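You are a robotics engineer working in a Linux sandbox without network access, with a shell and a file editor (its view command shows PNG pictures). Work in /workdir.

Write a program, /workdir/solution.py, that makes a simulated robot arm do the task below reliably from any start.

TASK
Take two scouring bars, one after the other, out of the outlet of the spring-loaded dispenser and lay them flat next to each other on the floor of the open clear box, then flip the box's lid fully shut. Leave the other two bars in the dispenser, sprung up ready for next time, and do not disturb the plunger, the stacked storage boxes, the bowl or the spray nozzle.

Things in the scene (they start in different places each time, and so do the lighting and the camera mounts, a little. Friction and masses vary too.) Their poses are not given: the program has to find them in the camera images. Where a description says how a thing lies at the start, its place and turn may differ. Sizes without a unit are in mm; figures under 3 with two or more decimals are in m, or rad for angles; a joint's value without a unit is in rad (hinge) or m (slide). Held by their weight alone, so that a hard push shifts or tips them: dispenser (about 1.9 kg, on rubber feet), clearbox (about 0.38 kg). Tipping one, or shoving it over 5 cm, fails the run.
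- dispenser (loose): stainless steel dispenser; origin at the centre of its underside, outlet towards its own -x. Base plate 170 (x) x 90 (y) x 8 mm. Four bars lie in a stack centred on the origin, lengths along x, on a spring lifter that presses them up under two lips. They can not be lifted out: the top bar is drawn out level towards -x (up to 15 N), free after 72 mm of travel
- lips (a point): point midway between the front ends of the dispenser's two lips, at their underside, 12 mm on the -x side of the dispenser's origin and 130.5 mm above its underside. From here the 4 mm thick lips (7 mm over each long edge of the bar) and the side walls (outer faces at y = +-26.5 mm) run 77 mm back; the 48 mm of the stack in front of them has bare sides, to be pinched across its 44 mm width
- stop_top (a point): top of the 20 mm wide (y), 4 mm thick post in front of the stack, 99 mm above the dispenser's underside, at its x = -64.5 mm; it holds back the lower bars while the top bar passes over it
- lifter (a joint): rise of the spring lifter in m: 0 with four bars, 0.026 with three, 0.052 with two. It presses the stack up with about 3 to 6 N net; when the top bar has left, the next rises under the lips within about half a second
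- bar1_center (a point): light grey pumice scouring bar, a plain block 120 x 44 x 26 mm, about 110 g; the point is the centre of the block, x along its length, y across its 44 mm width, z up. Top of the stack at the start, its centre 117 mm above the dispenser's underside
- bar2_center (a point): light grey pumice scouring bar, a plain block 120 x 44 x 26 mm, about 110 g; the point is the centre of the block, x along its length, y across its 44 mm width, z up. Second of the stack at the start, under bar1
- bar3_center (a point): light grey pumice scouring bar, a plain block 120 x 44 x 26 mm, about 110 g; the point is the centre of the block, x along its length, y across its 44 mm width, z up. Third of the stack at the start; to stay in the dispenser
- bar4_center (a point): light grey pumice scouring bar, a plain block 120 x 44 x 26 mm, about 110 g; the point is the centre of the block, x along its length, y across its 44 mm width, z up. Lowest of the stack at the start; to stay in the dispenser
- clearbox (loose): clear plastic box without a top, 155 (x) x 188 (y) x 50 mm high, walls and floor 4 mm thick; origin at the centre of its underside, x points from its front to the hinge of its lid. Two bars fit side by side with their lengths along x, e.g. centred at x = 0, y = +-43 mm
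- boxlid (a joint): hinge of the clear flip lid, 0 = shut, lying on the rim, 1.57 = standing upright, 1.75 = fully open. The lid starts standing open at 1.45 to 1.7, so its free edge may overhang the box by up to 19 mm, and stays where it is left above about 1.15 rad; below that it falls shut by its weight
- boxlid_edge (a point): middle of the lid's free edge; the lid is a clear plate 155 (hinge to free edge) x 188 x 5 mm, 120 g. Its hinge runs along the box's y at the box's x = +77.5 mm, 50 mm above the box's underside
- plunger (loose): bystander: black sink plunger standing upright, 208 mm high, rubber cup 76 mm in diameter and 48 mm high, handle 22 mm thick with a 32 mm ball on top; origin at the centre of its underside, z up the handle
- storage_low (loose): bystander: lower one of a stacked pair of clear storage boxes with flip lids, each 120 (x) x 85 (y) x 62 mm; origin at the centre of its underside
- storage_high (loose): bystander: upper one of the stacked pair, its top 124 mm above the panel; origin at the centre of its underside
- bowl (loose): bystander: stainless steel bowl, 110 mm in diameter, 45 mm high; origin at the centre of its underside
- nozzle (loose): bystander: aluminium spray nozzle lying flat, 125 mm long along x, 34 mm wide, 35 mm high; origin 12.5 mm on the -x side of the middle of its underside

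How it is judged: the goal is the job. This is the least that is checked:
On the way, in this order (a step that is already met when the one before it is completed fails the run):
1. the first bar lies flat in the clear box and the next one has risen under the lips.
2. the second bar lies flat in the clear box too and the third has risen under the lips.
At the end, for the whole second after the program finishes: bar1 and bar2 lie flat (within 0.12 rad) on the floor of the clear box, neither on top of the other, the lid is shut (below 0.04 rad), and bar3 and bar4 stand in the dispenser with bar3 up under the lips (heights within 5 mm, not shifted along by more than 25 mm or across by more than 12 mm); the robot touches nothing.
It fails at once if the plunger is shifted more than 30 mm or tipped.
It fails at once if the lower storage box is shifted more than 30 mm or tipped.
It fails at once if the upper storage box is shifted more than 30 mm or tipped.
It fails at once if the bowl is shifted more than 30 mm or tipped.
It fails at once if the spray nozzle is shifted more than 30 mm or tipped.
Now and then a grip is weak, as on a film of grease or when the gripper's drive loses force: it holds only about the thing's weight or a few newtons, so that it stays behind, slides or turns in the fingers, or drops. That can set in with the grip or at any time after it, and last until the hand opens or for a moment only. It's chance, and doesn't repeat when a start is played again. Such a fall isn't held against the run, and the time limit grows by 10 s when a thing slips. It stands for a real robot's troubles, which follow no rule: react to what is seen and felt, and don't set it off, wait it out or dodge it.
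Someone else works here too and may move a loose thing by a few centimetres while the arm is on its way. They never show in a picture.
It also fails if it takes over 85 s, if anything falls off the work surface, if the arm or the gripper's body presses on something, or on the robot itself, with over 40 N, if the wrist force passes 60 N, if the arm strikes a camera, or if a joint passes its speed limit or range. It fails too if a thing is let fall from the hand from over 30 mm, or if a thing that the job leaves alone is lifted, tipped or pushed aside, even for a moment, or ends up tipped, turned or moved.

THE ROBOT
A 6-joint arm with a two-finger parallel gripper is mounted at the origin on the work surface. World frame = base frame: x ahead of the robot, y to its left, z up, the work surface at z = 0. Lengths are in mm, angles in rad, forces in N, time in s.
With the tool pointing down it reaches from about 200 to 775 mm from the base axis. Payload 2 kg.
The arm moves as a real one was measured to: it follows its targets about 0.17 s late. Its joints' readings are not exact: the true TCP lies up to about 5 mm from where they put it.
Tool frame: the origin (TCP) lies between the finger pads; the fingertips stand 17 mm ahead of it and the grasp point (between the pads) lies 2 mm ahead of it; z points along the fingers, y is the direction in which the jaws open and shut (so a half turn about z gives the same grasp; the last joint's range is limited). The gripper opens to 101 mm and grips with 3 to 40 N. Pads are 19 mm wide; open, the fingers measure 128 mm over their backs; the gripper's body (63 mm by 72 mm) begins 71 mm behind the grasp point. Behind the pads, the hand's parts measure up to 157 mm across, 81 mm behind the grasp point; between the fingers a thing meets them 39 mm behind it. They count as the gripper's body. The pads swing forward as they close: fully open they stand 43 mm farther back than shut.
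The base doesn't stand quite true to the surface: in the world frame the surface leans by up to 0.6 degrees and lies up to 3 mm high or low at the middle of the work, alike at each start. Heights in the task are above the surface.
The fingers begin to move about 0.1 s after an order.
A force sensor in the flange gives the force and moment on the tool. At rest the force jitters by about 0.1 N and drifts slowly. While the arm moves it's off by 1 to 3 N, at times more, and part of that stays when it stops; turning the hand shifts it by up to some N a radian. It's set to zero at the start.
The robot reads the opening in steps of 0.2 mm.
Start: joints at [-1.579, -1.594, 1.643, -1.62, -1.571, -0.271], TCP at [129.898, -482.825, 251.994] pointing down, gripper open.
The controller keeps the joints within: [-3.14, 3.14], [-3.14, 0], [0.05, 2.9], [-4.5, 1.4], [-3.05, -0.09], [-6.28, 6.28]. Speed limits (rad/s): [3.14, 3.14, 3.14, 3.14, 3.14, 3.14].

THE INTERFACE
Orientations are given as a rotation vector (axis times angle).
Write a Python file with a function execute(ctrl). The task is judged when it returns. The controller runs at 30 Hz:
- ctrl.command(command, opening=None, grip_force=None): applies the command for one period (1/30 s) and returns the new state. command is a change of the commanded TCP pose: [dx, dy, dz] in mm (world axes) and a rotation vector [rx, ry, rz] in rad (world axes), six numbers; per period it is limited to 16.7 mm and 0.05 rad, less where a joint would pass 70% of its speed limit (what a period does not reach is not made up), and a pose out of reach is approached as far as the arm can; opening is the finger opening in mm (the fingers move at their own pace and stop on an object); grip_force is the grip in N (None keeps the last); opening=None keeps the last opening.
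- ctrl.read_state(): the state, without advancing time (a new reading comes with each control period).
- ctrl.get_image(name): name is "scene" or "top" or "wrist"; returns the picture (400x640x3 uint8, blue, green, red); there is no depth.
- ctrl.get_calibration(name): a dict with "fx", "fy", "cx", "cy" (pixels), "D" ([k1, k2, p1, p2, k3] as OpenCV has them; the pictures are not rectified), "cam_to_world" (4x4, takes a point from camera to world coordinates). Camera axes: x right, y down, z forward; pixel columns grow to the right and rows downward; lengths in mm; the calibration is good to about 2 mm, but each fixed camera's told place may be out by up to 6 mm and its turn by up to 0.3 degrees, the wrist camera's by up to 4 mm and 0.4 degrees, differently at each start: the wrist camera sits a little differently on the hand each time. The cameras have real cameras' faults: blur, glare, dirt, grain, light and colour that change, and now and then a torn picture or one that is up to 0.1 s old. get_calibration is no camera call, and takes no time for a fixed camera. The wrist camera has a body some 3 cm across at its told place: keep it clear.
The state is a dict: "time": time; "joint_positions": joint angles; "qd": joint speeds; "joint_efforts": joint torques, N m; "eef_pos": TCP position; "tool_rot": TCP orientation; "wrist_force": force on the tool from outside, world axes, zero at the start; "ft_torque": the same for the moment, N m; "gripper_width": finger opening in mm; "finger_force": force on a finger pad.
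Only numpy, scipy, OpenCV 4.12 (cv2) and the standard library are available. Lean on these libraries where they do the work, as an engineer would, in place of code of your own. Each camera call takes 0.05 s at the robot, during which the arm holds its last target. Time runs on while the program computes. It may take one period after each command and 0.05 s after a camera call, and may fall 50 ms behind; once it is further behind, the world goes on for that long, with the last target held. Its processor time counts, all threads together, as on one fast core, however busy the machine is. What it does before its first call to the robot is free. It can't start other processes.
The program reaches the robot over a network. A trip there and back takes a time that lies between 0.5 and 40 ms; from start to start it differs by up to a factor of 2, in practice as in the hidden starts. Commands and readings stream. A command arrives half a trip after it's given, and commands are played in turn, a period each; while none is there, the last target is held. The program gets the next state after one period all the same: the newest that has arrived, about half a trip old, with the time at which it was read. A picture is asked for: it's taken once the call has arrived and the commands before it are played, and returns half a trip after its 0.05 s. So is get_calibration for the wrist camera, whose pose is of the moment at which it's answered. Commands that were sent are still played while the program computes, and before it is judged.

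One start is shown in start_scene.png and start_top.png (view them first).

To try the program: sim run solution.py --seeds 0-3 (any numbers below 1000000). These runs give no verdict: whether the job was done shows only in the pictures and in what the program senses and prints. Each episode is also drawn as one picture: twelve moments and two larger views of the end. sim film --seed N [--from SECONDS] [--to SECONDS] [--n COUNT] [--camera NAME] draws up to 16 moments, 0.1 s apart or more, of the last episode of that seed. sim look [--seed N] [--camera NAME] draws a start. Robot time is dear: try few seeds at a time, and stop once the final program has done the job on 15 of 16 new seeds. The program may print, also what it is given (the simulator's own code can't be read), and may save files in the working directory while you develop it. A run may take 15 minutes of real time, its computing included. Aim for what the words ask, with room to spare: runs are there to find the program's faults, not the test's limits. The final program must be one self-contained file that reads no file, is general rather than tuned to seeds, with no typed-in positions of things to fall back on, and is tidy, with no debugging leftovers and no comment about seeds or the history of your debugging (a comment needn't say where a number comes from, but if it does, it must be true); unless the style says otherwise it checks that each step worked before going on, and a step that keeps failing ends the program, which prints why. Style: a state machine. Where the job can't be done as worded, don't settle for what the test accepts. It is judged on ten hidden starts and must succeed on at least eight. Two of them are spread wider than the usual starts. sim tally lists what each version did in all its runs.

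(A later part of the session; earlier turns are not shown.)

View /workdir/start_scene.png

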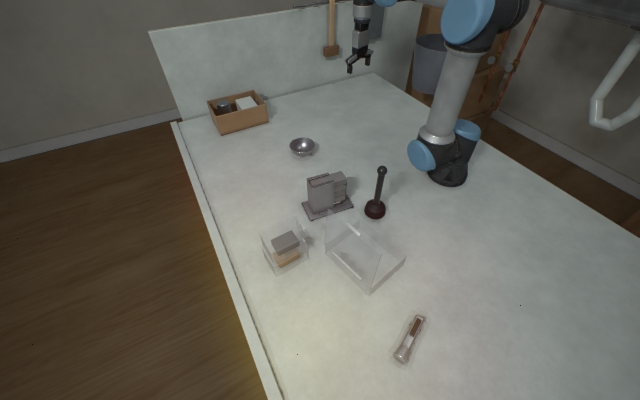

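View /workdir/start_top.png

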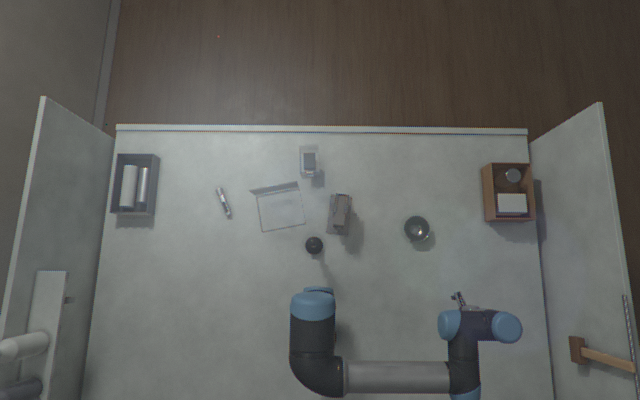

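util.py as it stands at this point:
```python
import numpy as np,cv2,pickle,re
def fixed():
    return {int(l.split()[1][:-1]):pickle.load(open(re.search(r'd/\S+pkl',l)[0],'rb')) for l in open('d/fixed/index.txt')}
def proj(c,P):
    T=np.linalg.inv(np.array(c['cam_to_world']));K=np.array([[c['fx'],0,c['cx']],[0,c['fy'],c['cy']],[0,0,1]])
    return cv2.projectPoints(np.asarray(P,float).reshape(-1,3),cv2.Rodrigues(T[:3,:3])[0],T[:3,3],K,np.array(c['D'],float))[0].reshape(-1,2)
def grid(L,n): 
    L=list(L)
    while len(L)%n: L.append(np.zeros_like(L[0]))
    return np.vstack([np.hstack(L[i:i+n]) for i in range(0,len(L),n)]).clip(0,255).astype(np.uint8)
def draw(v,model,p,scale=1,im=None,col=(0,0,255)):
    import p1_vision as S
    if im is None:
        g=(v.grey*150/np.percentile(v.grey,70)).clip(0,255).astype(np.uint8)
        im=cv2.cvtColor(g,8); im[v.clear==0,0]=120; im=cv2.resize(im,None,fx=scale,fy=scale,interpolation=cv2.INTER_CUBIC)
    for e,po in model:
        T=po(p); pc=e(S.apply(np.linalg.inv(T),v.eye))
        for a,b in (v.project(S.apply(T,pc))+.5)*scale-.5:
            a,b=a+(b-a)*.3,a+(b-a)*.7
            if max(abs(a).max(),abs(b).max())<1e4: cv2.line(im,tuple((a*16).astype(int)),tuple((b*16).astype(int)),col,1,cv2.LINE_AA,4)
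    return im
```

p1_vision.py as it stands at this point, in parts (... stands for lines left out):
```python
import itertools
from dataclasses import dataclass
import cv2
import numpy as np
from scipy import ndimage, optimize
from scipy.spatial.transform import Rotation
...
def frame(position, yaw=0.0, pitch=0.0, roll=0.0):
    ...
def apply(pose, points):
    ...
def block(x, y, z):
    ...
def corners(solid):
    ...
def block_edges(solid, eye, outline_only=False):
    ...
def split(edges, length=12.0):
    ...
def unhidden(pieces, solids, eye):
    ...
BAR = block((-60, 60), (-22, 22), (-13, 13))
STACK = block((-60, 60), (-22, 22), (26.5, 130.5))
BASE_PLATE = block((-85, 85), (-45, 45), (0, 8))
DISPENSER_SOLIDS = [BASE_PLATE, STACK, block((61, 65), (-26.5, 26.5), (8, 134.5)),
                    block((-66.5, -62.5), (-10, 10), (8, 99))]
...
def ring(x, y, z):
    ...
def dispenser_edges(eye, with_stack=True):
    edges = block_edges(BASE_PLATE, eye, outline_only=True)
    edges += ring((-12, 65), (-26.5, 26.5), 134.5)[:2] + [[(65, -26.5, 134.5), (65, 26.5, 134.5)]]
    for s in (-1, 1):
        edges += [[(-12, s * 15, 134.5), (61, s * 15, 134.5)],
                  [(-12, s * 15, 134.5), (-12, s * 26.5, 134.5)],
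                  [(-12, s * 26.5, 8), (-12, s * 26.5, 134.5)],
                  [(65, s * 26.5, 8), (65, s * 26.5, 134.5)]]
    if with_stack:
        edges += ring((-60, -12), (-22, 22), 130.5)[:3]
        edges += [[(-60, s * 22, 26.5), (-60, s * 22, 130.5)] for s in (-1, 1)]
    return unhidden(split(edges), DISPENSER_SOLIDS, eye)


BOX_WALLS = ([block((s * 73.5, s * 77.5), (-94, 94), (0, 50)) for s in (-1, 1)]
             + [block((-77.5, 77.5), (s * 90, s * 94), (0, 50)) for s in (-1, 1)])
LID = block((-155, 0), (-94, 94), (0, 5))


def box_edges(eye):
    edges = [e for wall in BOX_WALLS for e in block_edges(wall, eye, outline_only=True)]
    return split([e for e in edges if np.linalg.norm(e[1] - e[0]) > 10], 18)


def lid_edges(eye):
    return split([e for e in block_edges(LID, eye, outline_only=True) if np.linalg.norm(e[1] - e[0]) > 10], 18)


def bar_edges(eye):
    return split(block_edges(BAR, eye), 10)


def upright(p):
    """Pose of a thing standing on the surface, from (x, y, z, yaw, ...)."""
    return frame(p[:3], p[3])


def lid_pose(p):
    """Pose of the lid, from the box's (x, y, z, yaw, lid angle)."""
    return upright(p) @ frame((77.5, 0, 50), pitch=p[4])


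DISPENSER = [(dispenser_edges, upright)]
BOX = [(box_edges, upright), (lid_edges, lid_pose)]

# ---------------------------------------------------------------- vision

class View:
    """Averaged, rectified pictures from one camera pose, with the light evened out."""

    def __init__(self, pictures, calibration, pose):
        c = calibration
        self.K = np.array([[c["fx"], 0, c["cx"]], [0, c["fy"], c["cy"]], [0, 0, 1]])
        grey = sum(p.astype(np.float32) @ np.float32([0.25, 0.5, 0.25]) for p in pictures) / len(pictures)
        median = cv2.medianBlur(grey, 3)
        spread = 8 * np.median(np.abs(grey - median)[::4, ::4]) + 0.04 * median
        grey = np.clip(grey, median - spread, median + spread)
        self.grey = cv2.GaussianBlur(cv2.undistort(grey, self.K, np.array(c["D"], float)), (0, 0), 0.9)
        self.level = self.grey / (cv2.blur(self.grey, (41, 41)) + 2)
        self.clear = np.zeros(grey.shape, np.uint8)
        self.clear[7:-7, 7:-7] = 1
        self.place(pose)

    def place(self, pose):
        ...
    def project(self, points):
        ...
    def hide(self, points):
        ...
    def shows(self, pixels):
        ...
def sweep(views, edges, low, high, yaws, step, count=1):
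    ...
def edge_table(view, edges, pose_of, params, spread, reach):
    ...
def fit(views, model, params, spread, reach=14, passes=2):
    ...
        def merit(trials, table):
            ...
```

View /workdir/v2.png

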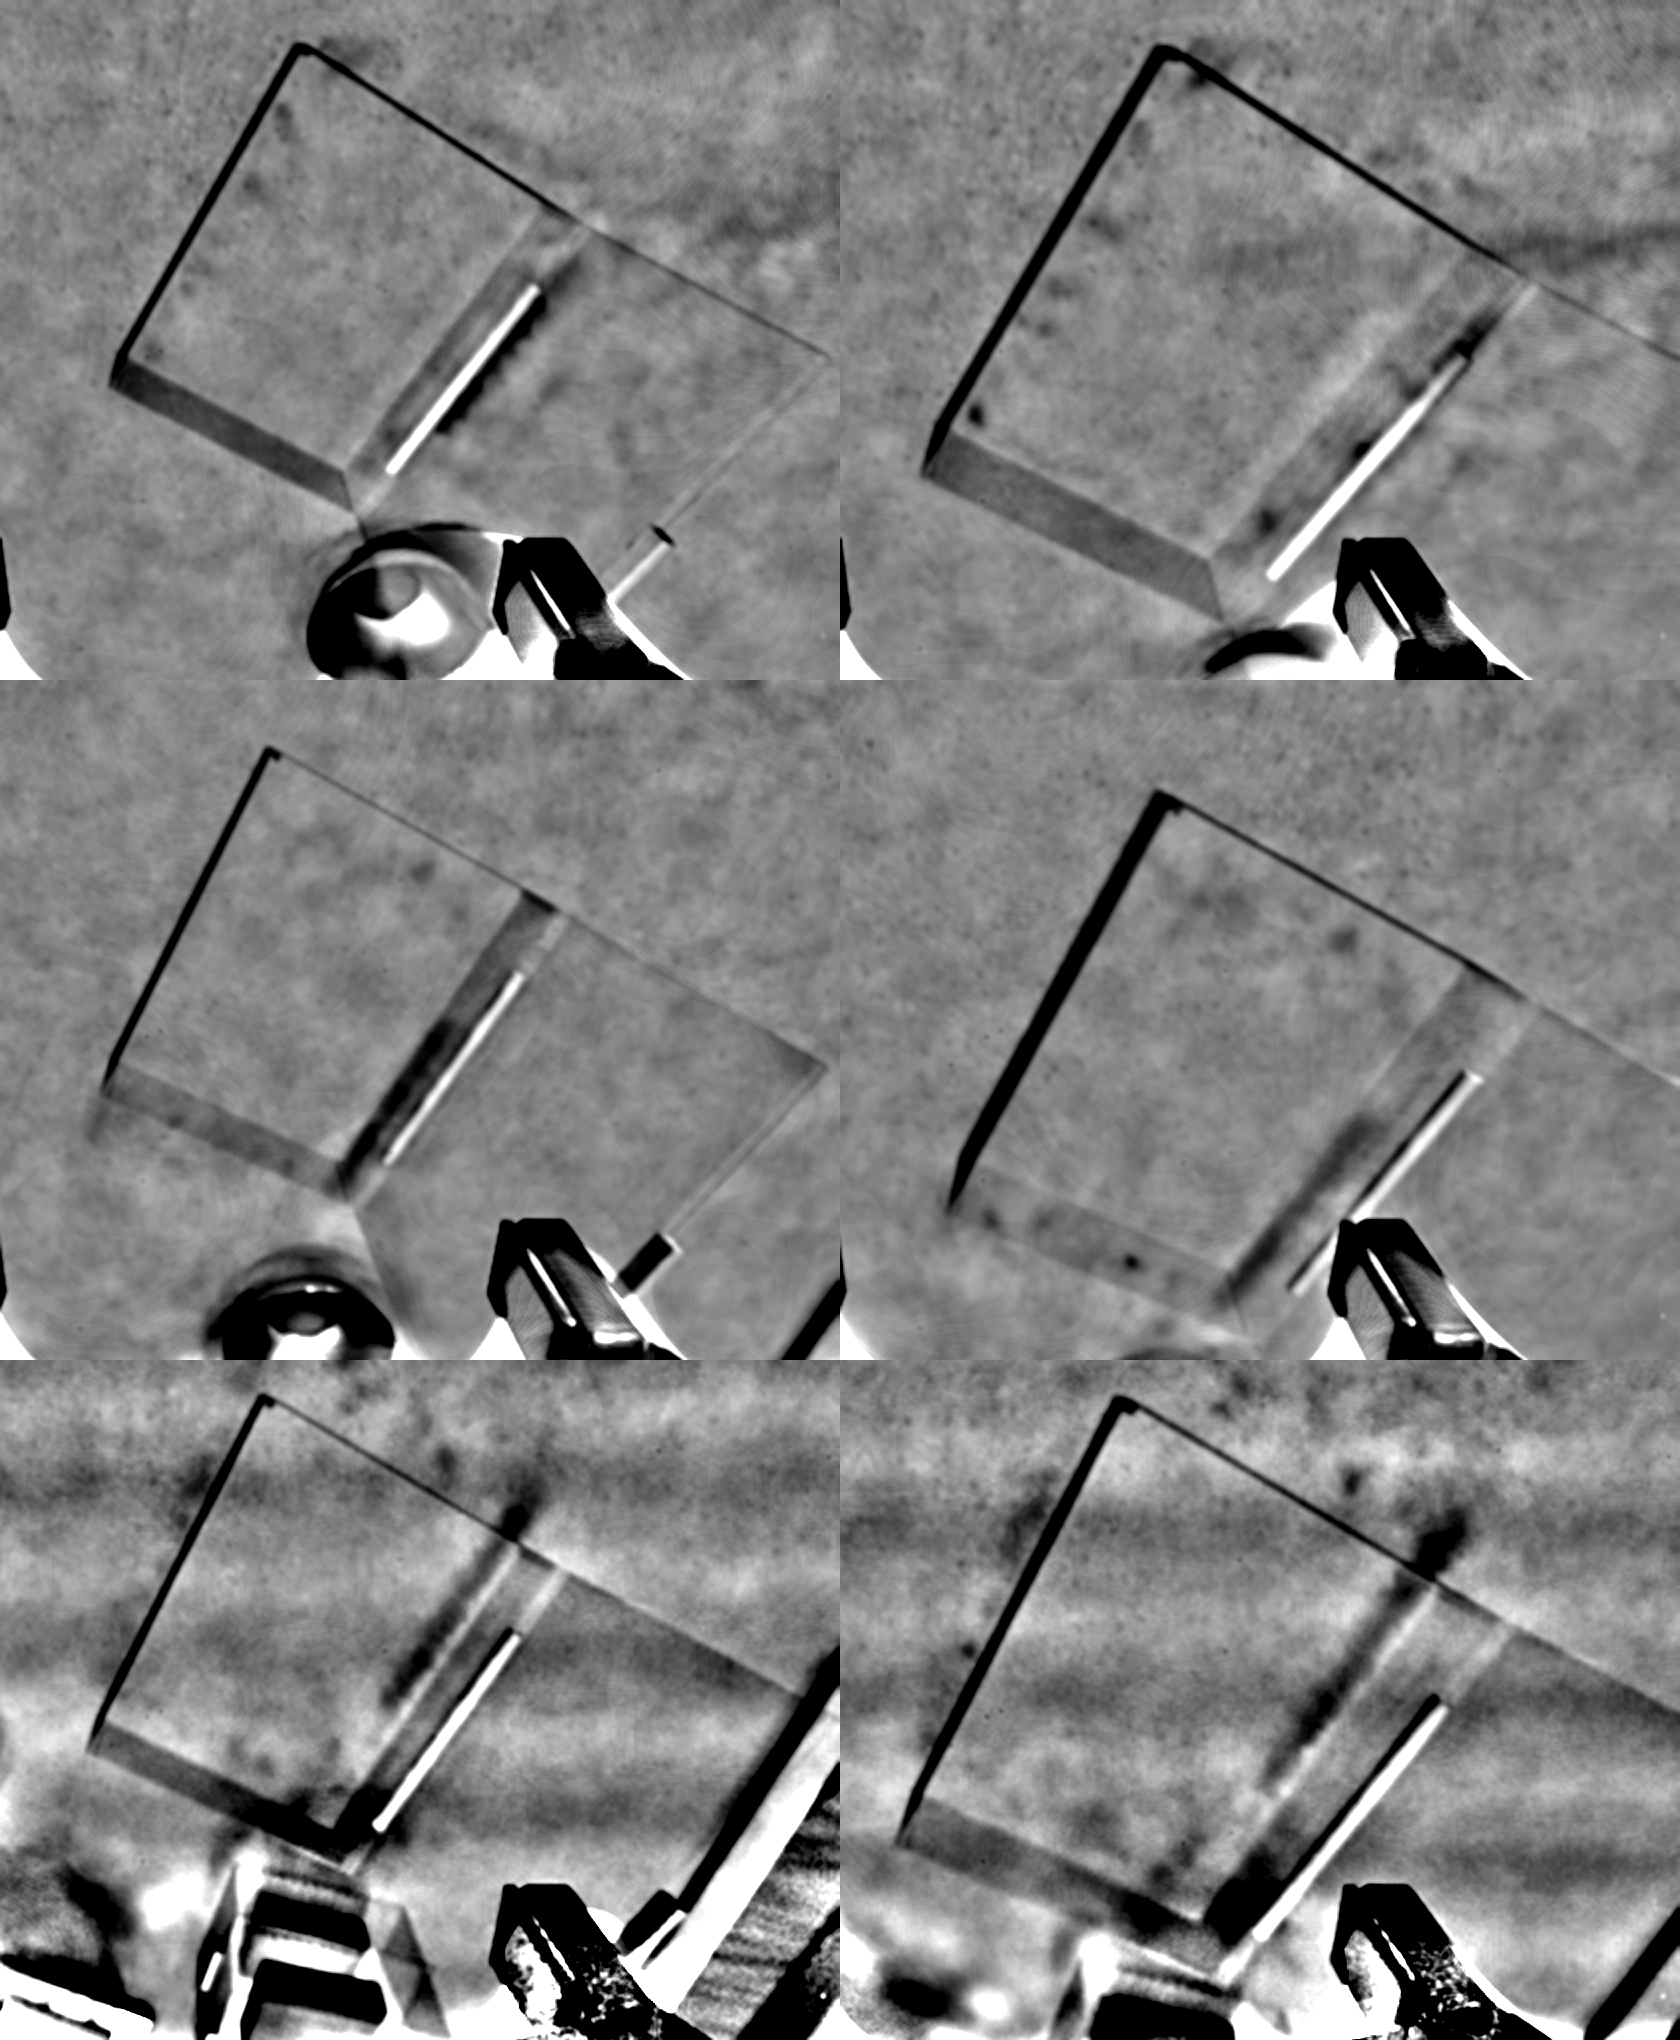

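```bash
cd /workdir; cat > t4.py <<'E'
from util import *; from p1_vision import *; import glob,time
np.set_printoptions(precision=2,suppress=True,linewidth=150)
T=np.eye(4);T[:3,:3]=Rotation.from_rotvec([2.4932,-1.9114,0]).as_matrix();T[:3,3]=[129.9,-482.824,251.994]
o=pickle.load(open(glob.glob('d/p*')[0],'rb'));c,s=o[2][2:];T[:3,:3]=Rotation.from_rotvec(s['tool_rot']).as_matrix()
M=np.linalg.inv(T)@c['cam_to_world']
def fe(eye):
    E=[]
    for s in(-1,1):
        E+=[[(9.5,s*50.4,-26),(-9.5,s*50.4,-26)],[(-9.5,s*50.4,-26),(-9.5,s*50.4,-44)],[(7.5,s*53,-26),(7.5,s*61,-26)],[(7.5,s*63,-28),(7.5,s*63,-46)]]
    return split(E,5)
MOD=[(fe,lambda p:frame(p))]
L=[];P=[]
for sd,o in fixed().items():
    v=View([o[-1][1]],o[-1][2],M)
    p,sc=fit([v],MOD,[0,0,0],[2,2,2],reach=20);print(sd,p,round(sc,2));P.append(p)
    if sd<8: im=draw(v,MOD,p,5);L.append(np.hstack([im[1280:1720,750:1200],im[1280:1720,2250:2700]]))
print(np.mean(P,0),np.std(P,0))
cv2.imwrite('v.png',grid(L,2))
E
python3 t4.py
cat > t5.py <<'E'
from util import *; from p1_vision import *; import glob,time
def find_plunger(views, low, high):
    places=np.stack(np.meshgrid(*(np.arange(a,b,3.) for a,b in zip(low,high)),indexing='ij'),-1).reshape(-1,2)
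    score=np.zeros(len(places))
    for view in views:
        shade=np.log(view.grey+2)
        def at(xy,z):
            uv=view.project(np.c_[xy,np.full(len(xy),z)]).astype(np.float32)
            return ndimage.map_coordinates(shade,uv.T[::-1],order=1,mode='nearest')
        ray=places-view.eye[:2]; side=ray[:,::-1]*(1,-1)/(np.linalg.norm(ray,axis=1,keepdims=True)+1e-6)
        for z,inner,outer in ((15,26,50),(30,20,50),(90,0,22),(125,0,22),(160,0,22),(192,0,27)):
            dark=np.maximum(at(places+inner*side,z),at(places-inner*side,z))
            score+=np.tanh(2*(np.minimum(at(places+outer*side,z),at(places-outer*side,z))-dark))
    i=score.argmax(); return places[i],score[i],score[np.linalg.norm(places-places[i],axis=1)>50].max()
L=[]
for s,o in fixed().items():
    V=[View([x[1] for x in o if x[0]==n],o[i][2],o[i][2]['cam_to_world']) for i,n in enumerate(['top','scene'])]
    t=time.process_time();r=find_plunger(V,(250,-480),(780,480));print(s,r,time.process_time()-t)
    for v in V:
        mod=[(lambda e:split([[(0,0,0),(0,0,208)]]),upright)]
        im=draw(v,mod,[*r[0],0,0],2);u=(v.project(np.array([*r[0],100]))*2).astype(int);L.append(im[u[1]-90:u[1]+90,u[0]-80:u[0]+80])
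cv2.imwrite('v2.png',grid(L,12))
E
python3 t5.py
```

View /workdir/v.png

View /workdir/v2.png

```text
0 [-0.12  1.2  -2.46] 0.5
1 [ 0.26 -2.62 -1.42] 0.54
2 [-1.24  0.67 -0.81] 0.53
3 [ 2.25  0.26 -2.62] 0.54
4 [2.02 0.17 2.23] 0.53
5 [4.33 0.88 1.05] 0.54
6 [ 2.04  1.26 -3.3 ] 0.51
7 [ 1.75 -0.91 -1.84] 0.54
8 [ 0.83 -1.35 -1.54] 0.48
9 [ 2.01  1.66 -1.84] 0.52
10 [-0.9  -2.44  0.7 ] 0.53
11 [-1.6   1.24 -0.05] 0.54
12 [ 3.36 -0.27 -2.93] 0.54
13 [ 1.86  2.16 -2.51] 0.52
14 [ 0.13  1.01 -1.81] 0.53
15 [ 2.6  -3.58 -3.37] 0.46
16 [-0.11 -0.59 -3.16] 0.52
17 [ 4.55 -0.78 -3.17] 0.48
18 [-0.14  0.56 -3.81] 0.53
19 [ 0.61 -2.14 -0.88] 0.54
20 [ 2.12  0.19 -2.03] 0.55
21 [ 3.22  0.3  -1.55] 0.55
22 [0.18 0.73 0.27] 0.58
23 [ 1.25  0.54 -4.22] 0.48
[ 1.3  -0.08 -1.71] [1.62 1.43 1.6 ]
0 (array([430., -12.]), np.float64(8.238005191087723), np.float64(2.8912038966082036)) 0.4478218599999999
1 (array([451., -33.]), np.float64(9.528702169656754), np.float64(3.1442479682154953)) 0.4240604480000001
2 (array([355.,   9.]), np.float64(7.550082117319107), np.float64(4.866672415286303)) 0.41395568400000027
3 (array([418.,  48.]), np.float64(9.945096909999847), np.float64(7.077735253260471)) 0.4000354170000002
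4 (array([364.,  48.]), np.float64(10.28959372639656), np.float64(5.874531257897615)) 0.2838294269999997
5 (array([421.,   9.]), np.float64(10.15580838918686), np.float64(3.4634935499634594)) 0.3916448939999997
6 (array([361.,  15.]), np.float64(11.289852559566498), np.float64(7.698614664375782)) 0.38115169699999996
7 (array([415.,  33.]), np.float64(9.746738150715828), np.float64(5.362143062055111)) 0.3327728290000005
8 (array([400.,   0.]), np.float64(10.479058146476746), np.float64(3.5979821900837123)) 0.30620416600000055
9 (array([ 556., -117.]), np.float64(9.878573477268219), np.float64(3.2360106515698135)) 0.3073802670000001
10 (array([424.,  42.]), np.float64(9.116482496261597), np.float64(5.38404286140576)) 0.31505815999999953
11 (array([412.,  -9.]), np.float64(8.933373019099236), np.float64(4.047241291962564)) 0.30189513499999965
12 (array([406.,  45.]), np.float64(9.324026703834534), np.float64(2.4941554218530655)) 0.3138914589999997
13 (array([358.,   6.]), np.float64(8.421520054340363), np.float64(6.9416725635528564)) 0.2831709760000001
14 (array([400.,  -3.]), np.float64(10.366664677858353), np.float64(3.3929108236916363)) 0.3116518870000009
15 (array([367.,  33.]), np.float64(10.860016763210297), np.float64(2.833167586941272)) 0.31921213100000045
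16 (array([397.,   0.]), np.float64(8.833256363868713), np.float64(2.700545568484813)) 0.31015239599999944
17 (array([412.,  24.]), np.float64(10.698447495698929), np.float64(3.7880727872252464)) 0.31260291000000073
18 (array([421.,  18.]), np.float64(9.921272233128548), np.float64(3.2352209729142487)) 0.30375330600000083
19 (array([376.,  48.]), np.float64(10.725645959377289), np.float64(9.04977834224701)) 0.29604696200000014
20 (array([394., -15.]), np.float64(9.159062385559082), np.float64(4.387386541813612)) 0.3990006079999997
21 (array([427., -33.]), np.float64(8.238105528056622), np.float64(1.7005234882235527)) 0.2762901729999996
22 (array([427., -18.]), np.float64(6.371660500764847), np.float64(3.2435803981497884)) 0.2876070869999996
23 (array([451.,  -9.]), np.float64(9.716546773910522), np.float64(3.261581532249693)) 0.28296247899999827
```

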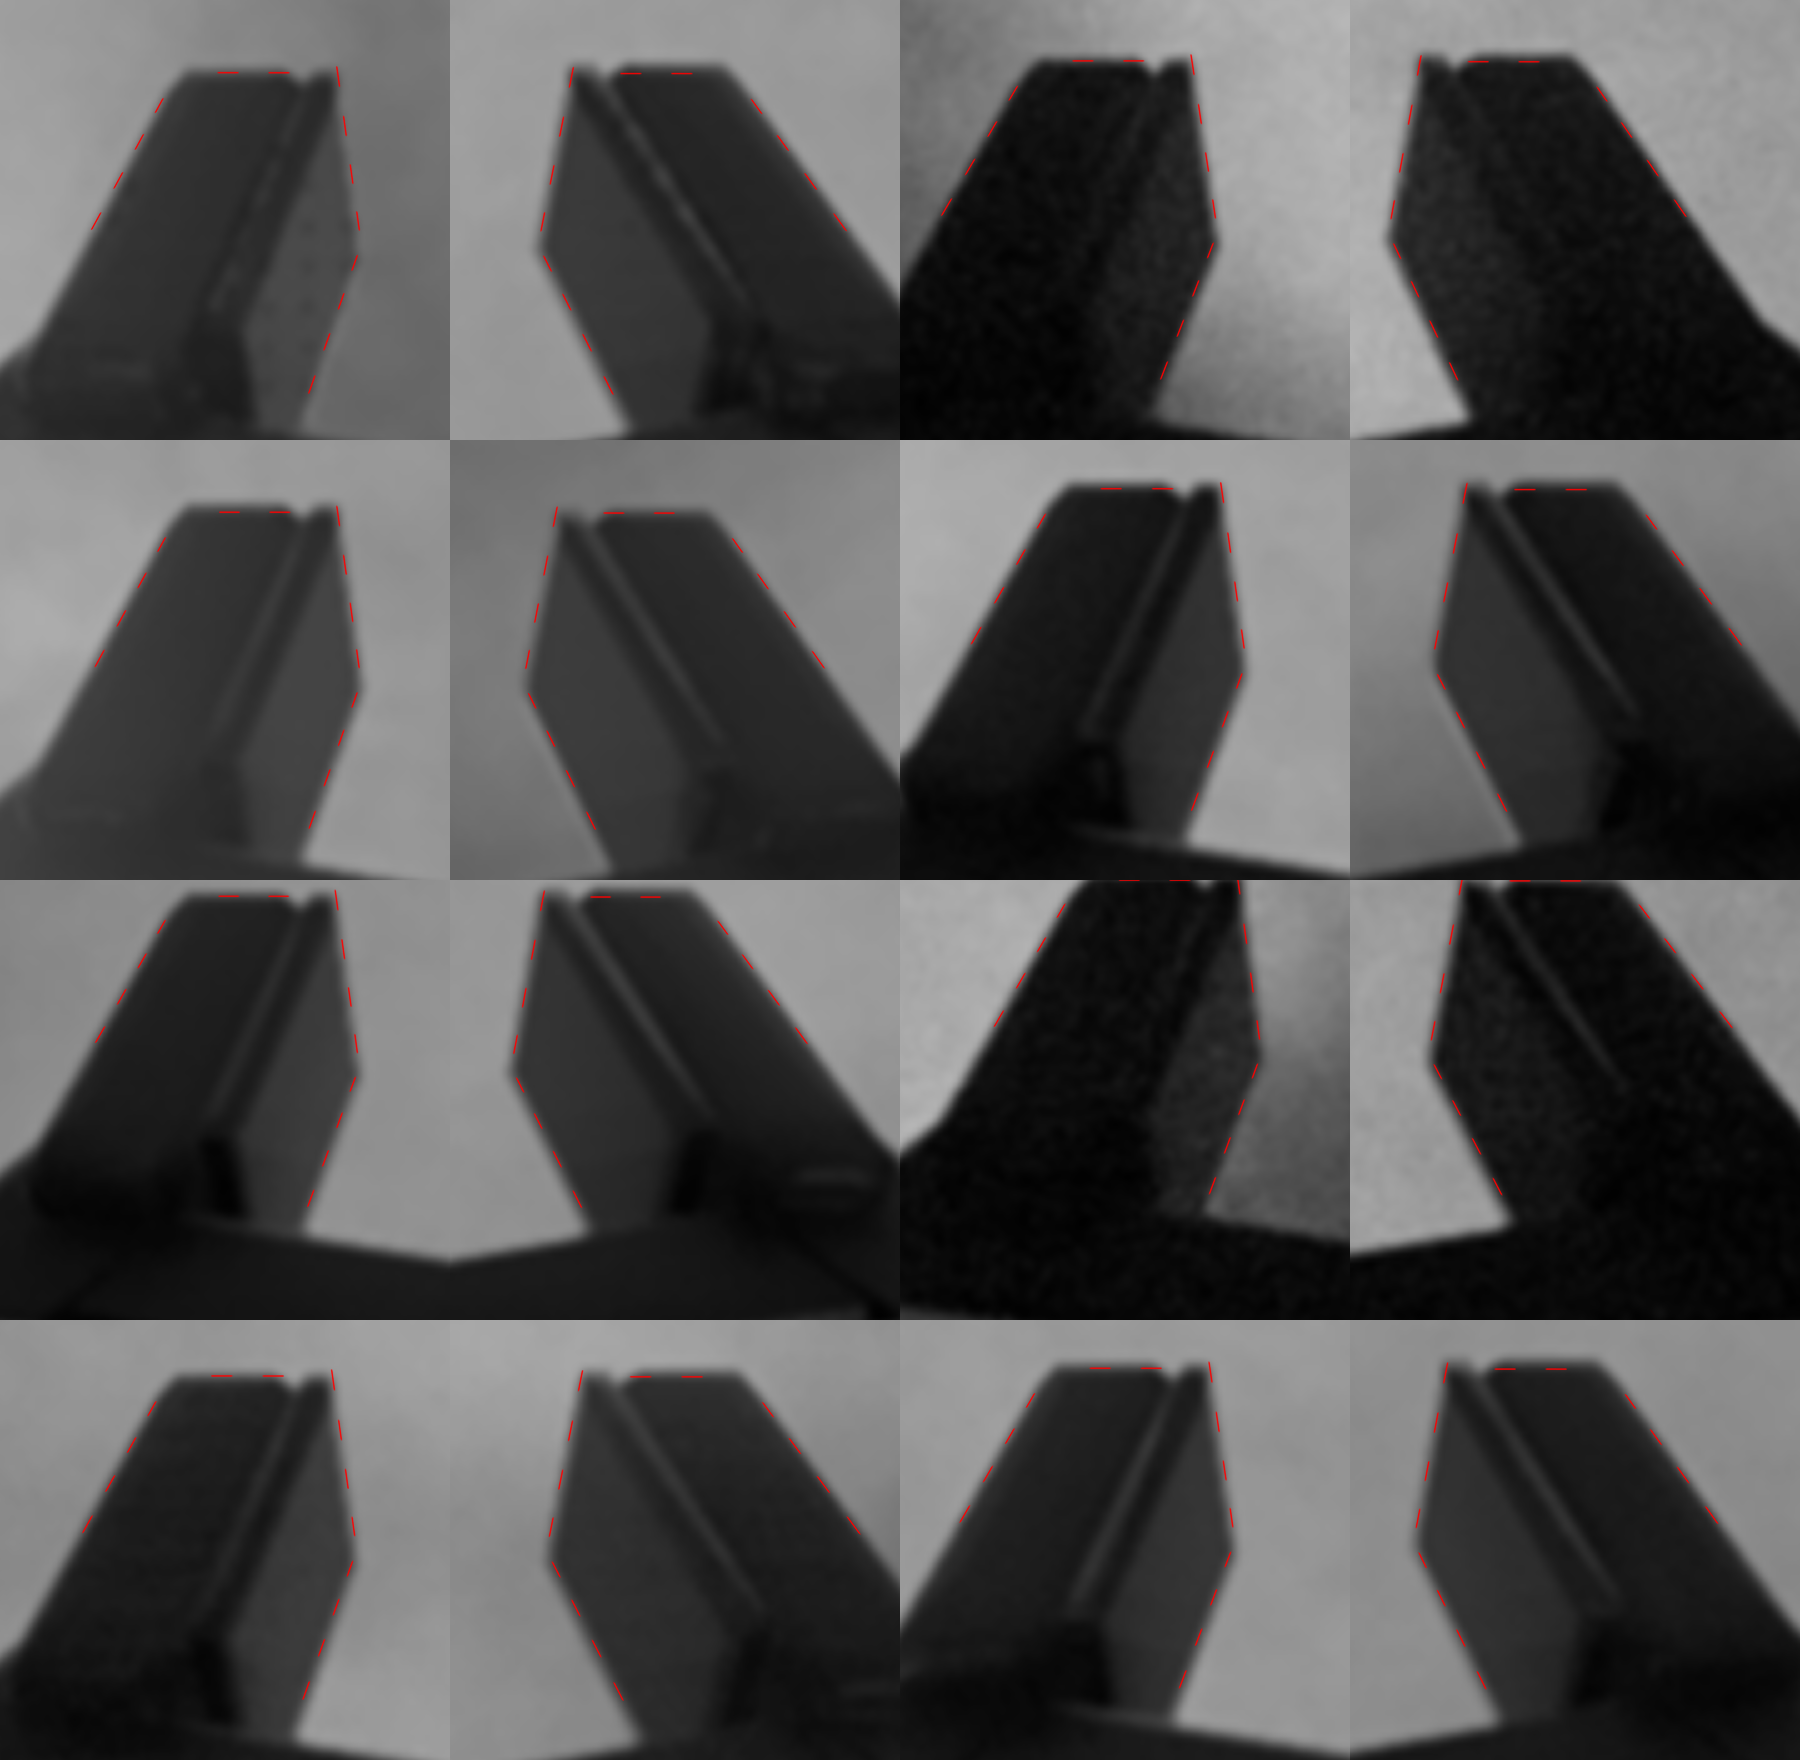

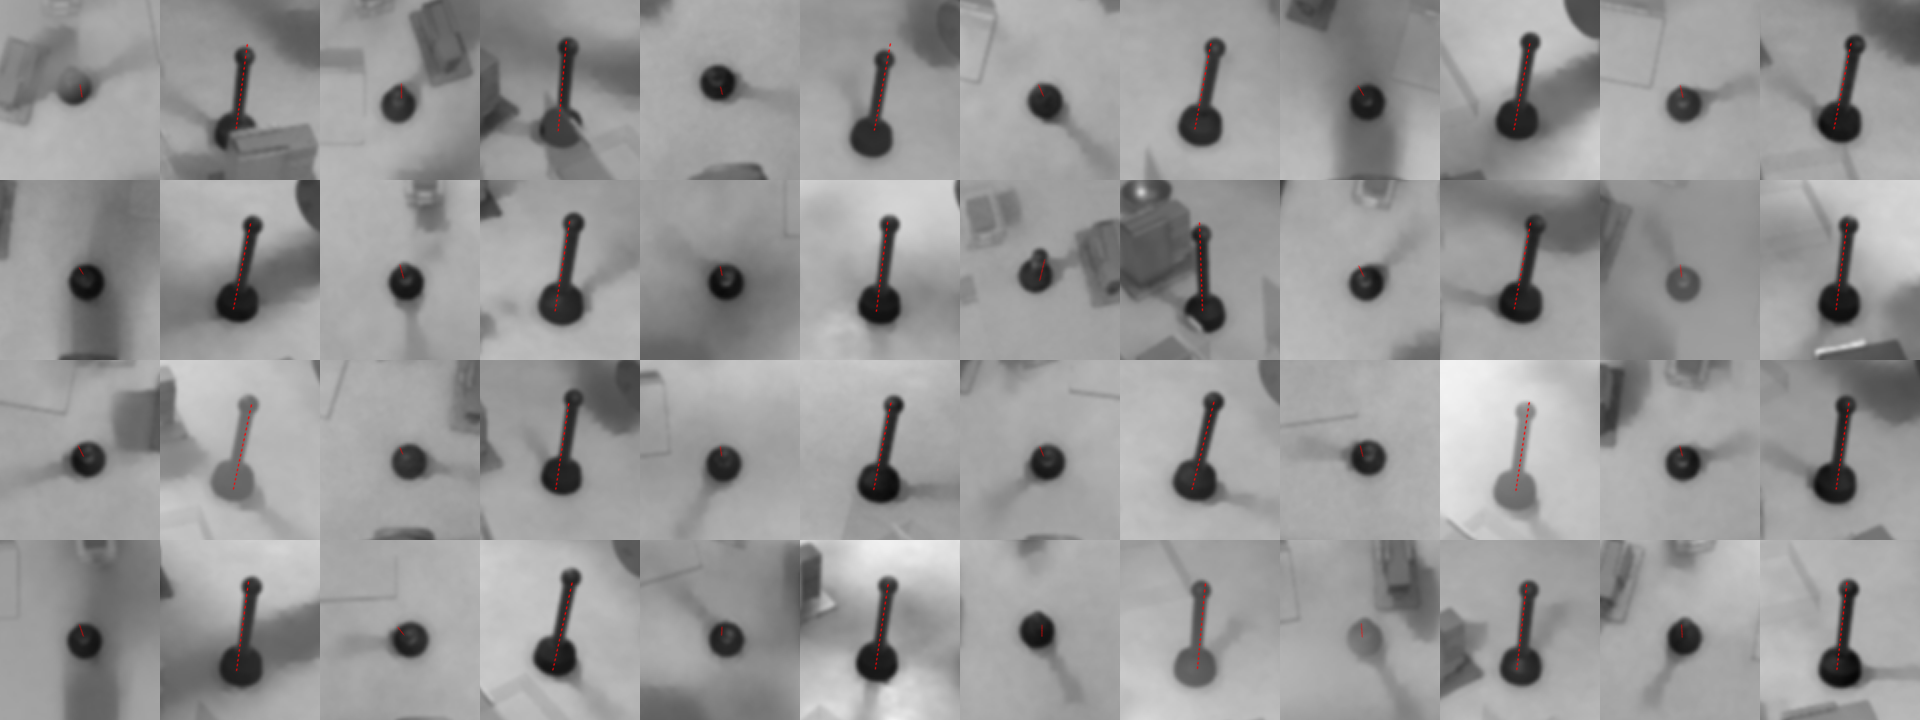

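```bash
cd /workdir; python3 - <<'E'
s=open('p1_vision.py').read()
a=s.index('BOX_WALLS =');b=s.index('def bar_edges')
s=s[:a]+'''LID = block((-155, 0), (-94, 94), (0, 5))


def box_edges(eye):
    """Of the clear walls only the upright faces turned to the eye show, as darker bands."""
    edges = []
    for axis, side in itertools.product((0, 1), (-1, 1)):
        outer = np.array([77.5, 94.0])
        half, low = (outer, 0) if side * eye[axis] > outer[axis] else (outer - 4, 3)
        start, end = -half, half.copy()
        start[axis] = end[axis] = side * half[axis]
        edges += [[(*start, z), (*end, z)] for z in (low, 50)]
    return split(edges, 18)


def lid_edges(eye):
    return split(ring((-155, 0), (-94, 94), 0 if eye[2] < 0 else 5)[:3], 18)


def plunger_edges(eye):
    """Outline of the cup, the handle and the ball."""
    side = np.cross(eye, (0, 0, 1.0))
    side /= np.linalg.norm(side)
    edges = [[s * 11 * side + (0, 0, 70), s * 11 * side + (0, 0, 175)] for s in (-1, 1)]
    turn = np.linspace(0, 2 * np.pi, 17)[:, None]
    for height, radius in ((12, 38), (192, 16)):
        up = np.cross(side, eye - (0, 0, height))
        circle = (0, 0, height) + radius * (np.cos(turn) * side + np.sin(turn) * up / np.linalg.norm(up))
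        edges += list(zip(circle[:-1], circle[1:]))
    return split(edges, 15)


def finger_edges(eye):
    """Outline of the fully open fingers as the wrist camera shows it, in the tool frame."""
    edges = []
    for s in (-1, 1):
        edges += [[(9.5, s * 51.1, -26), (-9.5, s * 51.1, -26)], [(-9.5, s * 51.1, -26), (-9.5, s * 51.1, -44)],
                  [(8, s * 54, -26), (8, s * 61, -26)], [(8, s * 63.5, -28), (8, s * 63.5, -46)]]
    return split(edges, 5)


'''+s[b:]
s=s.replace('''BOX = [(box_edges, upright), (lid_edges, lid_pose)]
''','''BOX = [(box_edges, upright), (lid_edges, lid_pose)]
PLUNGER = [(plunger_edges, lambda p: frame((p[0], p[1], 0)))]
FINGERS = [(finger_edges, frame)]
DISPENSER_PLAN = (ring((-85, 85), (-45, 45), 8) + ring((-12, 65), (-26.5, 26.5), 134)[:2]
                  + ring((-12, 61), (-15, 15), 134)[:2] + ring((-60, -12), (-22, 22), 134)[:3])
BOX_PLAN = ring((-75.5, 75.5), (-92, 92), 50) + ring((-75.5, 75.5), (-92, 92), 2)
''')
s+='''

def find_plunger(views, low, high):
    """The place where a dark cup and an upright dark handle show in all views."""
    places = np.mgrid[low[0]:high[0]:5.0, low[1]:high[1]:5.0].reshape(2, -1).T
    score = np.zeros(len(places))
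    for view in views:
        shade = np.log(view.grey + 2)
        ray = places - view.eye[:2]
        side = ray[:, ::-1] * (1, -1) / (np.linalg.norm(ray, axis=1, keepdims=True) + 1e-6)
        for z, inside, outside in ((15, 26, 50), (30, 20, 50), (90, 3, 22), (125, 3, 22), (160, 3, 22), (192, 6, 27)):
            spots = places + np.array([-outside, -inside, inside, outside])[:, None, None] * side
            pixels = view.project(np.dstack([spots, np.full(spots.shape[:2], z)]))
            a, b, c, d = ndimage.map_coordinates(shade, [pixels[..., 1], pixels[..., 0]], order=1, mode="nearest")
            score += np.tanh(2 * (np.minimum(a, d) - np.maximum(b, c)))
    return fit(views, PLUNGER, places[score.argmax()], (12, 12))
'''
open('p1_vision.py','w').write(s)
E
sed -i 's/^MOD=.*/MOD=FINGERS/' t4.py; python3 t4.py | tail -1
cat > p2_arm.py <<'E'

# ---------------------------------------------------------------- the arm
RATE = 30


def tip_reach(opening):
    """How far the fingertips stand ahead of the TCP at an opening."""
    return 17 - np.interp(opening, (0, 20, 44, 60, 80, 90, 101), (0, 1.4, 5.9, 10.5, 21, 29, 43))


def hand_solids(opening):
    """Fingers, knuckles and body as blocks in the tool frame."""
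    half, tip = opening / 2, tip_reach(opening)
    solids = [block((-32, 32), (-37, 37), (-200, -69))]
    for s in (-1, 1):
        solids += [block((-10, 10), (s * half, s * (half + 14)), (tip - 34, tip)),
                   block((-15, 15), (s * max(half - 22, 0), s * (half + 29)), (-95, tip - 38))]
    return solids


def tool_pose(position, heading):
    """Tool pointing down, the wrist camera behind it and looking along the heading."""
    return frame(position, heading + np.pi, roll=np.pi)


class Arm:
    def __init__(self, ctrl):
        self.ctrl = ctrl
        self.state = ctrl.read_state()
        self.target = self.pose
        self.tare = np.zeros(3)
        self.calibration = {name: ctrl.get_calibration(name) for name in ("top", "scene", "wrist")}
        self.mount = np.linalg.inv(self.pose) @ np.array(self.calibration["wrist"]["cam_to_world"])

    @property
    def pose(self):
        pose = frame(self.state["eef_pos"])
        pose[:3, :3] = Rotation.from_rotvec(self.state["tool_rot"]).as_matrix()
        return pose

    @property
    def force(self):
        return np.array(self.state["wrist_force"]) - self.tare

    @property
    def width(self):
        return self.state["gripper_width"]

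    def step(self, shift=(0, 0, 0), turn=(0, 0, 0), opening=None, grip=None):
        self.state = self.ctrl.command([*shift, *turn], opening, grip)
        self.target[:3, 3] += shift
        self.target[:3, :3] = Rotation.from_rotvec(turn).as_matrix() @ self.target[:3, :3]

    def wait(self, seconds):
        for _ in range(round(seconds * RATE)):
            self.step()

    def settle(self):
        for tick in range(20):
            self.step()
            if tick >= 4 and np.abs(self.state["qd"]).max() < 0.004:
                break
        if np.abs(self.pose - self.target)[:3, 3].max() > 2 or np.abs(self.pose - self.target)[:3, :3].max() > 0.01:
            self.target = self.pose

    def zero_force(self):
        readings = []
        for _ in range(3):
            self.step()
            readings.append(self.state["wrist_force"])
        self.tare = np.mean(readings, axis=0)

    def fingers(self, opening, grip=None):
        """Open or close, and wait until the fingers have stopped."""
        self.step(opening=opening, grip=grip)
        widths = []
        for tick in range(2 * RATE):
            self.step()
            widths.append(self.width)
            if abs(self.width - opening) < 0.6 or (tick > 8 and np.ptp(widths[-4:]) < 0.3):
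                break

    def move(self, *poses, speed=350.0, stop=None, opening=None):
        """Move through poses, rounding the corners. Returns False if stop() cut the move short."""
        poses = [self.target.copy(), *poses]
        speeds = []
        for a, b in zip(poses, poses[1:]):
            shift = b[:3, 3] - a[:3, 3]
            turn = Rotation.from_matrix(b[:3, :3] @ a[:3, :3].T).as_rotvec()
            swing = np.arctan2(b[1, 3], b[0, 3]) - np.arctan2(a[1, 3], a[0, 3])
            seconds = max(np.linalg.norm(shift) / speed, np.linalg.norm(turn) / 1.3, abs(swing - turn[2]) / 1.5)
            ticks = max(int(np.ceil(seconds * RATE)), 1)
            speeds += [np.r_[shift, turn] / ticks] * ticks
        ramp = np.hanning(int(np.clip(np.abs(speeds).max(), 5, 10)) + 2)[1:-1]
        for command in np.array([np.convolve(axis, ramp / ramp.sum()) for axis in np.transpose(speeds)]).T:
            if stop and stop():
                return False
            self.step(command[:3], command[3:], opening)
        return True

    def look(self, name="wrist", count=2):
        pictures = [self.ctrl.get_image(name) for _ in range(count)]
        calibration = self.calibration[name]
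        if name != "wrist":
            return View(pictures, calibration, np.array(calibration["cam_to_world"]))
        if pictures[0].mean() < 45:
            pictures += [self.ctrl.get_image(name) for _ in range(count)]
        self.state = self.ctrl.read_state()
        view = View(pictures, calibration, self.pose @ self.mount)
        for solid in hand_solids(self.width):
            solid[0, 2] = max(solid[0, 2], -110)
            view.hide(apply(self.pose, corners(solid)))
        return view

    def correct_mount(self):
        """Find where the wrist camera really sits from where it shows the open fingers."""
        view = View([self.ctrl.get_image("wrist") for _ in range(2)], self.calibration["wrist"], self.mount)
        shift, score = fit([view], FINGERS, (0, 0, 0), (2, 2, 2), reach=20)
        if score > 0.3 and np.linalg.norm(shift) < 8:
            self.mount[:3, 3] -= shift
E
cat > rec.py <<'E'

# ---- development recorder
import pickle as _pk, traceback as _tb, time as _tm
_LOG={'states':[],'views':[],'notes':[]}
_TAG=['']
class _Ctrl:
    def __init__(s,c): s.c=c; s.pics=[]
    def command(s,cmd,opening=None,grip_force=None):
        st=s.c.command(cmd,opening,grip_force); _LOG['states'].append((list(cmd),opening,grip_force,st,_TAG[0])); return st
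    def read_state(s): return s.c.read_state()
    def get_image(s,n):
        im=s.c.get_image(n); s.pics.append(im); return im
    def get_calibration(s,n): return s.c.get_calibration(n)
_look=Arm.look
def _look2(self,name='wrist',*a,**k):
    self.ctrl.pics=[]; v=_look(self,name,*a,**k)
    _LOG['views'].append(dict(name=name,pics=self.ctrl.pics,cal=self.calibration[name],pose=self.pose,mount=self.mount.copy(),state=self.state,tag=_TAG[0],view=v,fits=[])); return v
Arm.look=_look2
_fit=fit
def fit(views,model,params,spread,*a,**k):
    r=_fit(views,model,params,spread,*a,**k)
    for rec in _LOG['views'][-4:]:
        if any(rec['view'] is v for v in views): rec['fits'].append(([(e.__name__ if hasattr(e,'__name__') else 'x',po(r[0])) for e,po in model],np.array(params),r[0],r[1]))
    return r
_execute=execute
def execute(ctrl):
    np.set_printoptions(precision=2,suppress=True,linewidth=170)
    key=int(abs(ctrl.get_calibration('top')['cam_to_world'][0][3])*1000)
    try: _execute(_Ctrl(ctrl))
    except Exception: print(_tb.format_exc())
    for r in _LOG['views']: r['clear']=r.pop('view').clear
    f=f'd/run/{key}_{int(_tm.time())%100000}.pkl'; _pk.dump(_LOG,open(f,'wb')); print('LOG',f)
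E
cat > p3_probe.py <<'E'
def execute(ctrl):
    arm=Arm(ctrl); V=[arm.look('top',3),arm.look('scene',3)]; arm.correct_mount()
    d,b=[sweep(V,m,(280,-480),(780,480),np.arange(-.8,.81,.05),3.)[0] for m in(DISPENSER_PLAN,BOX_PLAN)]
    d=np.array([d[0],d[1],0,d[2]]);b=np.array([b[0],b[1],0,b[2],1.57])
    print('plunger',find_plunger(V,(280,-480),(780,480)))
    at=lambda o,x,y,z: tool_pose(apply(upright(o),(x,y,z)),o[3])
    def loc(o,plan,model,sp,tag,held=False):
        _TAG[0]=tag; arm.settle(); v=arm.look()
        if held: v.hide(apply(arm.pose@frame((-32,0,3)),corners(BAR)))
        x=sweep([v],plan,o[:2]-50,o[:2]+50,o[3]+np.arange(-.2,.21,.04),2.)[0]
        q=o.copy();q[[0,1,3]]=x[:3];p,sc=fit([v],model,q,sp);print(round(arm.state['time'],1),tag,x,p,round(sc,2));return p
    D=lambda t:loc(d,DISPENSER_PLAN,DISPENSER,[3,3,3,.02],t)
    B=lambda t,h=False:loc(b,BOX_PLAN,BOX,[3,3,3,.02,.08],t,h)
    up=arm.target.copy();up[2,3]=290
    arm.move(up,at(d,-32,0,270))
    for k in (0,1):
        d=D('d270');arm.move(at(d,-32,0,160),opening=66);d=D('d160')
        arm.move(at(d,-32,0,120.5),speed=100);d=D('d120');arm.move(at(d,-32,0,120.5),speed=100);arm.settle();arm.zero_force()
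        _TAG[0]='close';arm.fingers(30,8);arm.wait(.3);arm.step(grip=40);arm.wait(.4);print(arm.width,arm.force);arm.look()
        _TAG[0]='draw';arm.move(at(d,-32-(84 if k==0 else 130),0,120.5),speed=60,stop=lambda:np.linalg.norm(arm.force)>18);arm.settle();arm.wait(.3);arm.look();arm.look('scene')
        _TAG[0]='lift';arm.move(at(d,-32-(100 if k==0 else 130),0,160),at(d,-130,0,280),speed=200);arm.settle();arm.look();arm.look('scene')
        y=(38,-38)[k];_TAG[0]='carry';arm.move(at(b,-75,y,280));b=B('b280',True)
        arm.move(at(b,-75,y,170),at(b,-45,y,95),speed=200);b=B('b95',True)
        arm.move(at(b,-34,y,70),at(b,-34,y,35),speed=100);arm.settle();arm.zero_force();_TAG[0]='down'
        arm.move(at(b,-34,y,10),speed=20,stop=lambda:arm.force[2]>3);arm.settle();print('touch',arm.pose[2,3]-b[2],arm.force);arm.look()
        arm.fingers(56);arm.move(at(b,-34,y,90),at(b,-60,y/2,170),speed=200);arm.fingers(101);b=B('b170');arm.move(at(b,-60,0,280));b=B('b280e')
        if k==0: arm.move(at(d,-32,0,270))
    _TAG[0]='lid';arm.move(at(b,130,0,280),opening=0)
    L=lambda a,off:apply(upright(b)@frame((77.5,0,50),pitch=a),(-130,0,off))+(0,0,17)
    arm.move(tool_pose(L(b[4],50),b[3]),speed=200)
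    arm.move(*[tool_pose(L(a,14),b[3]) for a in np.linspace(b[4],.85,6)],speed=100);arm.settle();arm.look('scene')
    arm.move(at(b,-60,0,250),opening=101);b[4]=0;b=B('shut');arm.look('top');arm.look('scene')
E
mkdir -p d/run; cat p1_vision.py p2_arm.py p3_probe.py rec.py > dev.py; sim run dev.py --seeds 2-3
```

```text
[-0.05  0.   -0.23] [1.61 1.43 1.61]
seed 2: ran (50.77 s, 0.18 s of it while the program computed)
  peaks (forces smoothed over 0.04 s; joint_speed as a share of its limit): {'wrist_N': 47.09, 'joint_speed': 0.56}; upsets: ['clearbox was moved 19 mm at 15.4 s']
  printed:
    plunger (array([376.48,  24.31]), np.float64(0.39968042820398786))
    4.2 d270 [596.   233.    -0.25   0.5 ] [597.67 232.31   2.6   -0.25] 0.2
    5.3 d160 [597.67 234.31  -0.29   0.32] [596.79 229.68   2.96  -0.26] 0.18
    6.4 d120 [596.79 231.68  -0.22   0.29] [596.88 231.32   7.91  -0.23] 0.24
    42.547000000000004 [-1.87  0.26  4.96]
    14.7 b280 [ 480.   -277.     -0.26    0.37] [ 481.66 -278.7     1.56   -0.27    1.57] 0.47
    16.4 b95 [ 495.66 -286.7    -0.27    0.17] [ 495.21 -284.87    6.39   -0.27    1.57] 0.38
    touch 18.01812966478935 [-9.57  8.01 46.07]
    21.3 b170 [ 499.21 -286.87   -0.27    0.42] [ 497.27 -286.1     8.78   -0.27    1.57] 0.4
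    22.6 b280e [ 499.27 -286.1    -0.27    0.6 ] [ 498.44 -286.43   11.83   -0.28    1.71] 0.38
    24.9 d270 [596.88 233.32  -0.23   0.5 ] [596.95 232.37   4.59  -0.24] 0.19
    26.1 d160 [596.95 232.37  -0.24   0.32] [596.82 231.13   3.92  -0.25] 0.19
    27.1 d120 [596.82 233.13  -0.25   0.29] [597.14 230.57   2.52  -0.24] 0.22
    42.861 [-1.2   1.03  4.51]
    36.2 b280 [ 500.44 -286.43   -0.28    0.45] [ 497.56 -288.29   15.39   -0.27    1.71] 0.44
    37.9 b95 [ 497.56 -288.29   -0.27    0.27] [ 496.55 -289.58    8.87   -0.27    1.71] 0.32
    touch 10.343263316455811 [-1.41  1.27  4.97]
    43.0 b170 [ 498.55 -287.58   -0.27    0.4 ] [ 497.68 -288.41   11.26   -0.27    1.71] 0.35
    44.2 b280e [ 499.68 -286.41   -0.27    0.59] [ 497.82 -286.52   13.19   -0.27    1.78] 0.35
    49.3 shut [ 501.82 -284.52   -0.27    0.47] [ 500.12 -284.42    8.28   -0.28    0.04] 0.23
    LOG d/run/248048_17770.pkl
seed 3: ran (50.89 s, 0.09 s of it while the program computed)
  peaks (forces smoothed over 0.04 s; joint_speed as a share of its limit): {'wrist_N': 35.83, 'joint_speed': 0.48}; upsets: ['clearbox was moved 25 mm at 13.7 s']
  printed:
    plunger (array([407.33,  47.69]), np.float64(0.4328509300225588))
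    3.2 d270 [ 505.   -297.      0.01    0.53] [ 510.46 -295.57   -8.51    0.05] 0.21
    4.4 d160 [ 502.46 -297.57    0.01    0.32] [ 510.4  -295.13   -8.84    0.05] 0.26
    5.5 d120 [ 466.4  -299.13    0.09    0.26] [ 464.72 -297.97  -11.07    0.06] 0.11
    29.987 [-0.25 -0.06 -0.04]
    14.6 b280 [519.   290.    -0.2    0.38] [521.33 285.07  -1.41  -0.21   1.57] 0.42
    16.4 b95 [521.33 291.07  -0.21   0.2 ] [520.77 285.64   2.26  -0.21   1.55] 0.3
    touch 18.560205912036835 [-8.2  -4.26 34.27]
    21.3 b170 [520.77 295.64  -0.21   0.33] [522.85 297.95   3.51  -0.22   1.55] 0.35
    22.5 b280e [520.85 295.95  -0.22   0.5 ] [519.81 295.47  14.62  -0.23   1.65] 0.38
    25.1 d270 [ 504.72 -297.97    0.02    0.48] [ 512.51 -295.49  -10.99    0.05] 0.26
    26.3 d160 [ 506.51 -297.49    0.05    0.32] [ 510.78 -294.03  -10.21    0.07] 0.25
    27.3 d120 [ 502.78 -294.03    0.11    0.27] [ 509.38 -294.37   -6.89    0.08] 0.29
    43.175 [-0.63  0.3   4.62]
    36.6 b280 [521.81 297.47  -0.23   0.38] [518.4  294.    18.8   -0.23   1.65] 0.47
    38.3 b95 [522.4  298.    -0.23   0.24] [519.31 292.68  12.72  -0.23   1.65] 0.34
    touch 10.021861009590065 [-0.22 -0.45 -0.05]
    43.4 b170 [521.31 296.68  -0.23   0.33] [519.26 294.26  13.54  -0.22   1.65] 0.37
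    44.6 b280e [521.26 298.26  -0.22   0.48] [519.39 295.44  15.49  -0.23   1.69] 0.38
    49.4 shut [523.39 299.44  -0.23   0.37] [520.36 296.97  13.84  -0.23  -0.  ] 0.23
    LOG d/run/261081_17767.pkl
seed 2 drawn, picture: /workdir/pics/film_30_2.png
seed 3 drawn, picture: /workdir/pics/film_30_3.png
2 run
```

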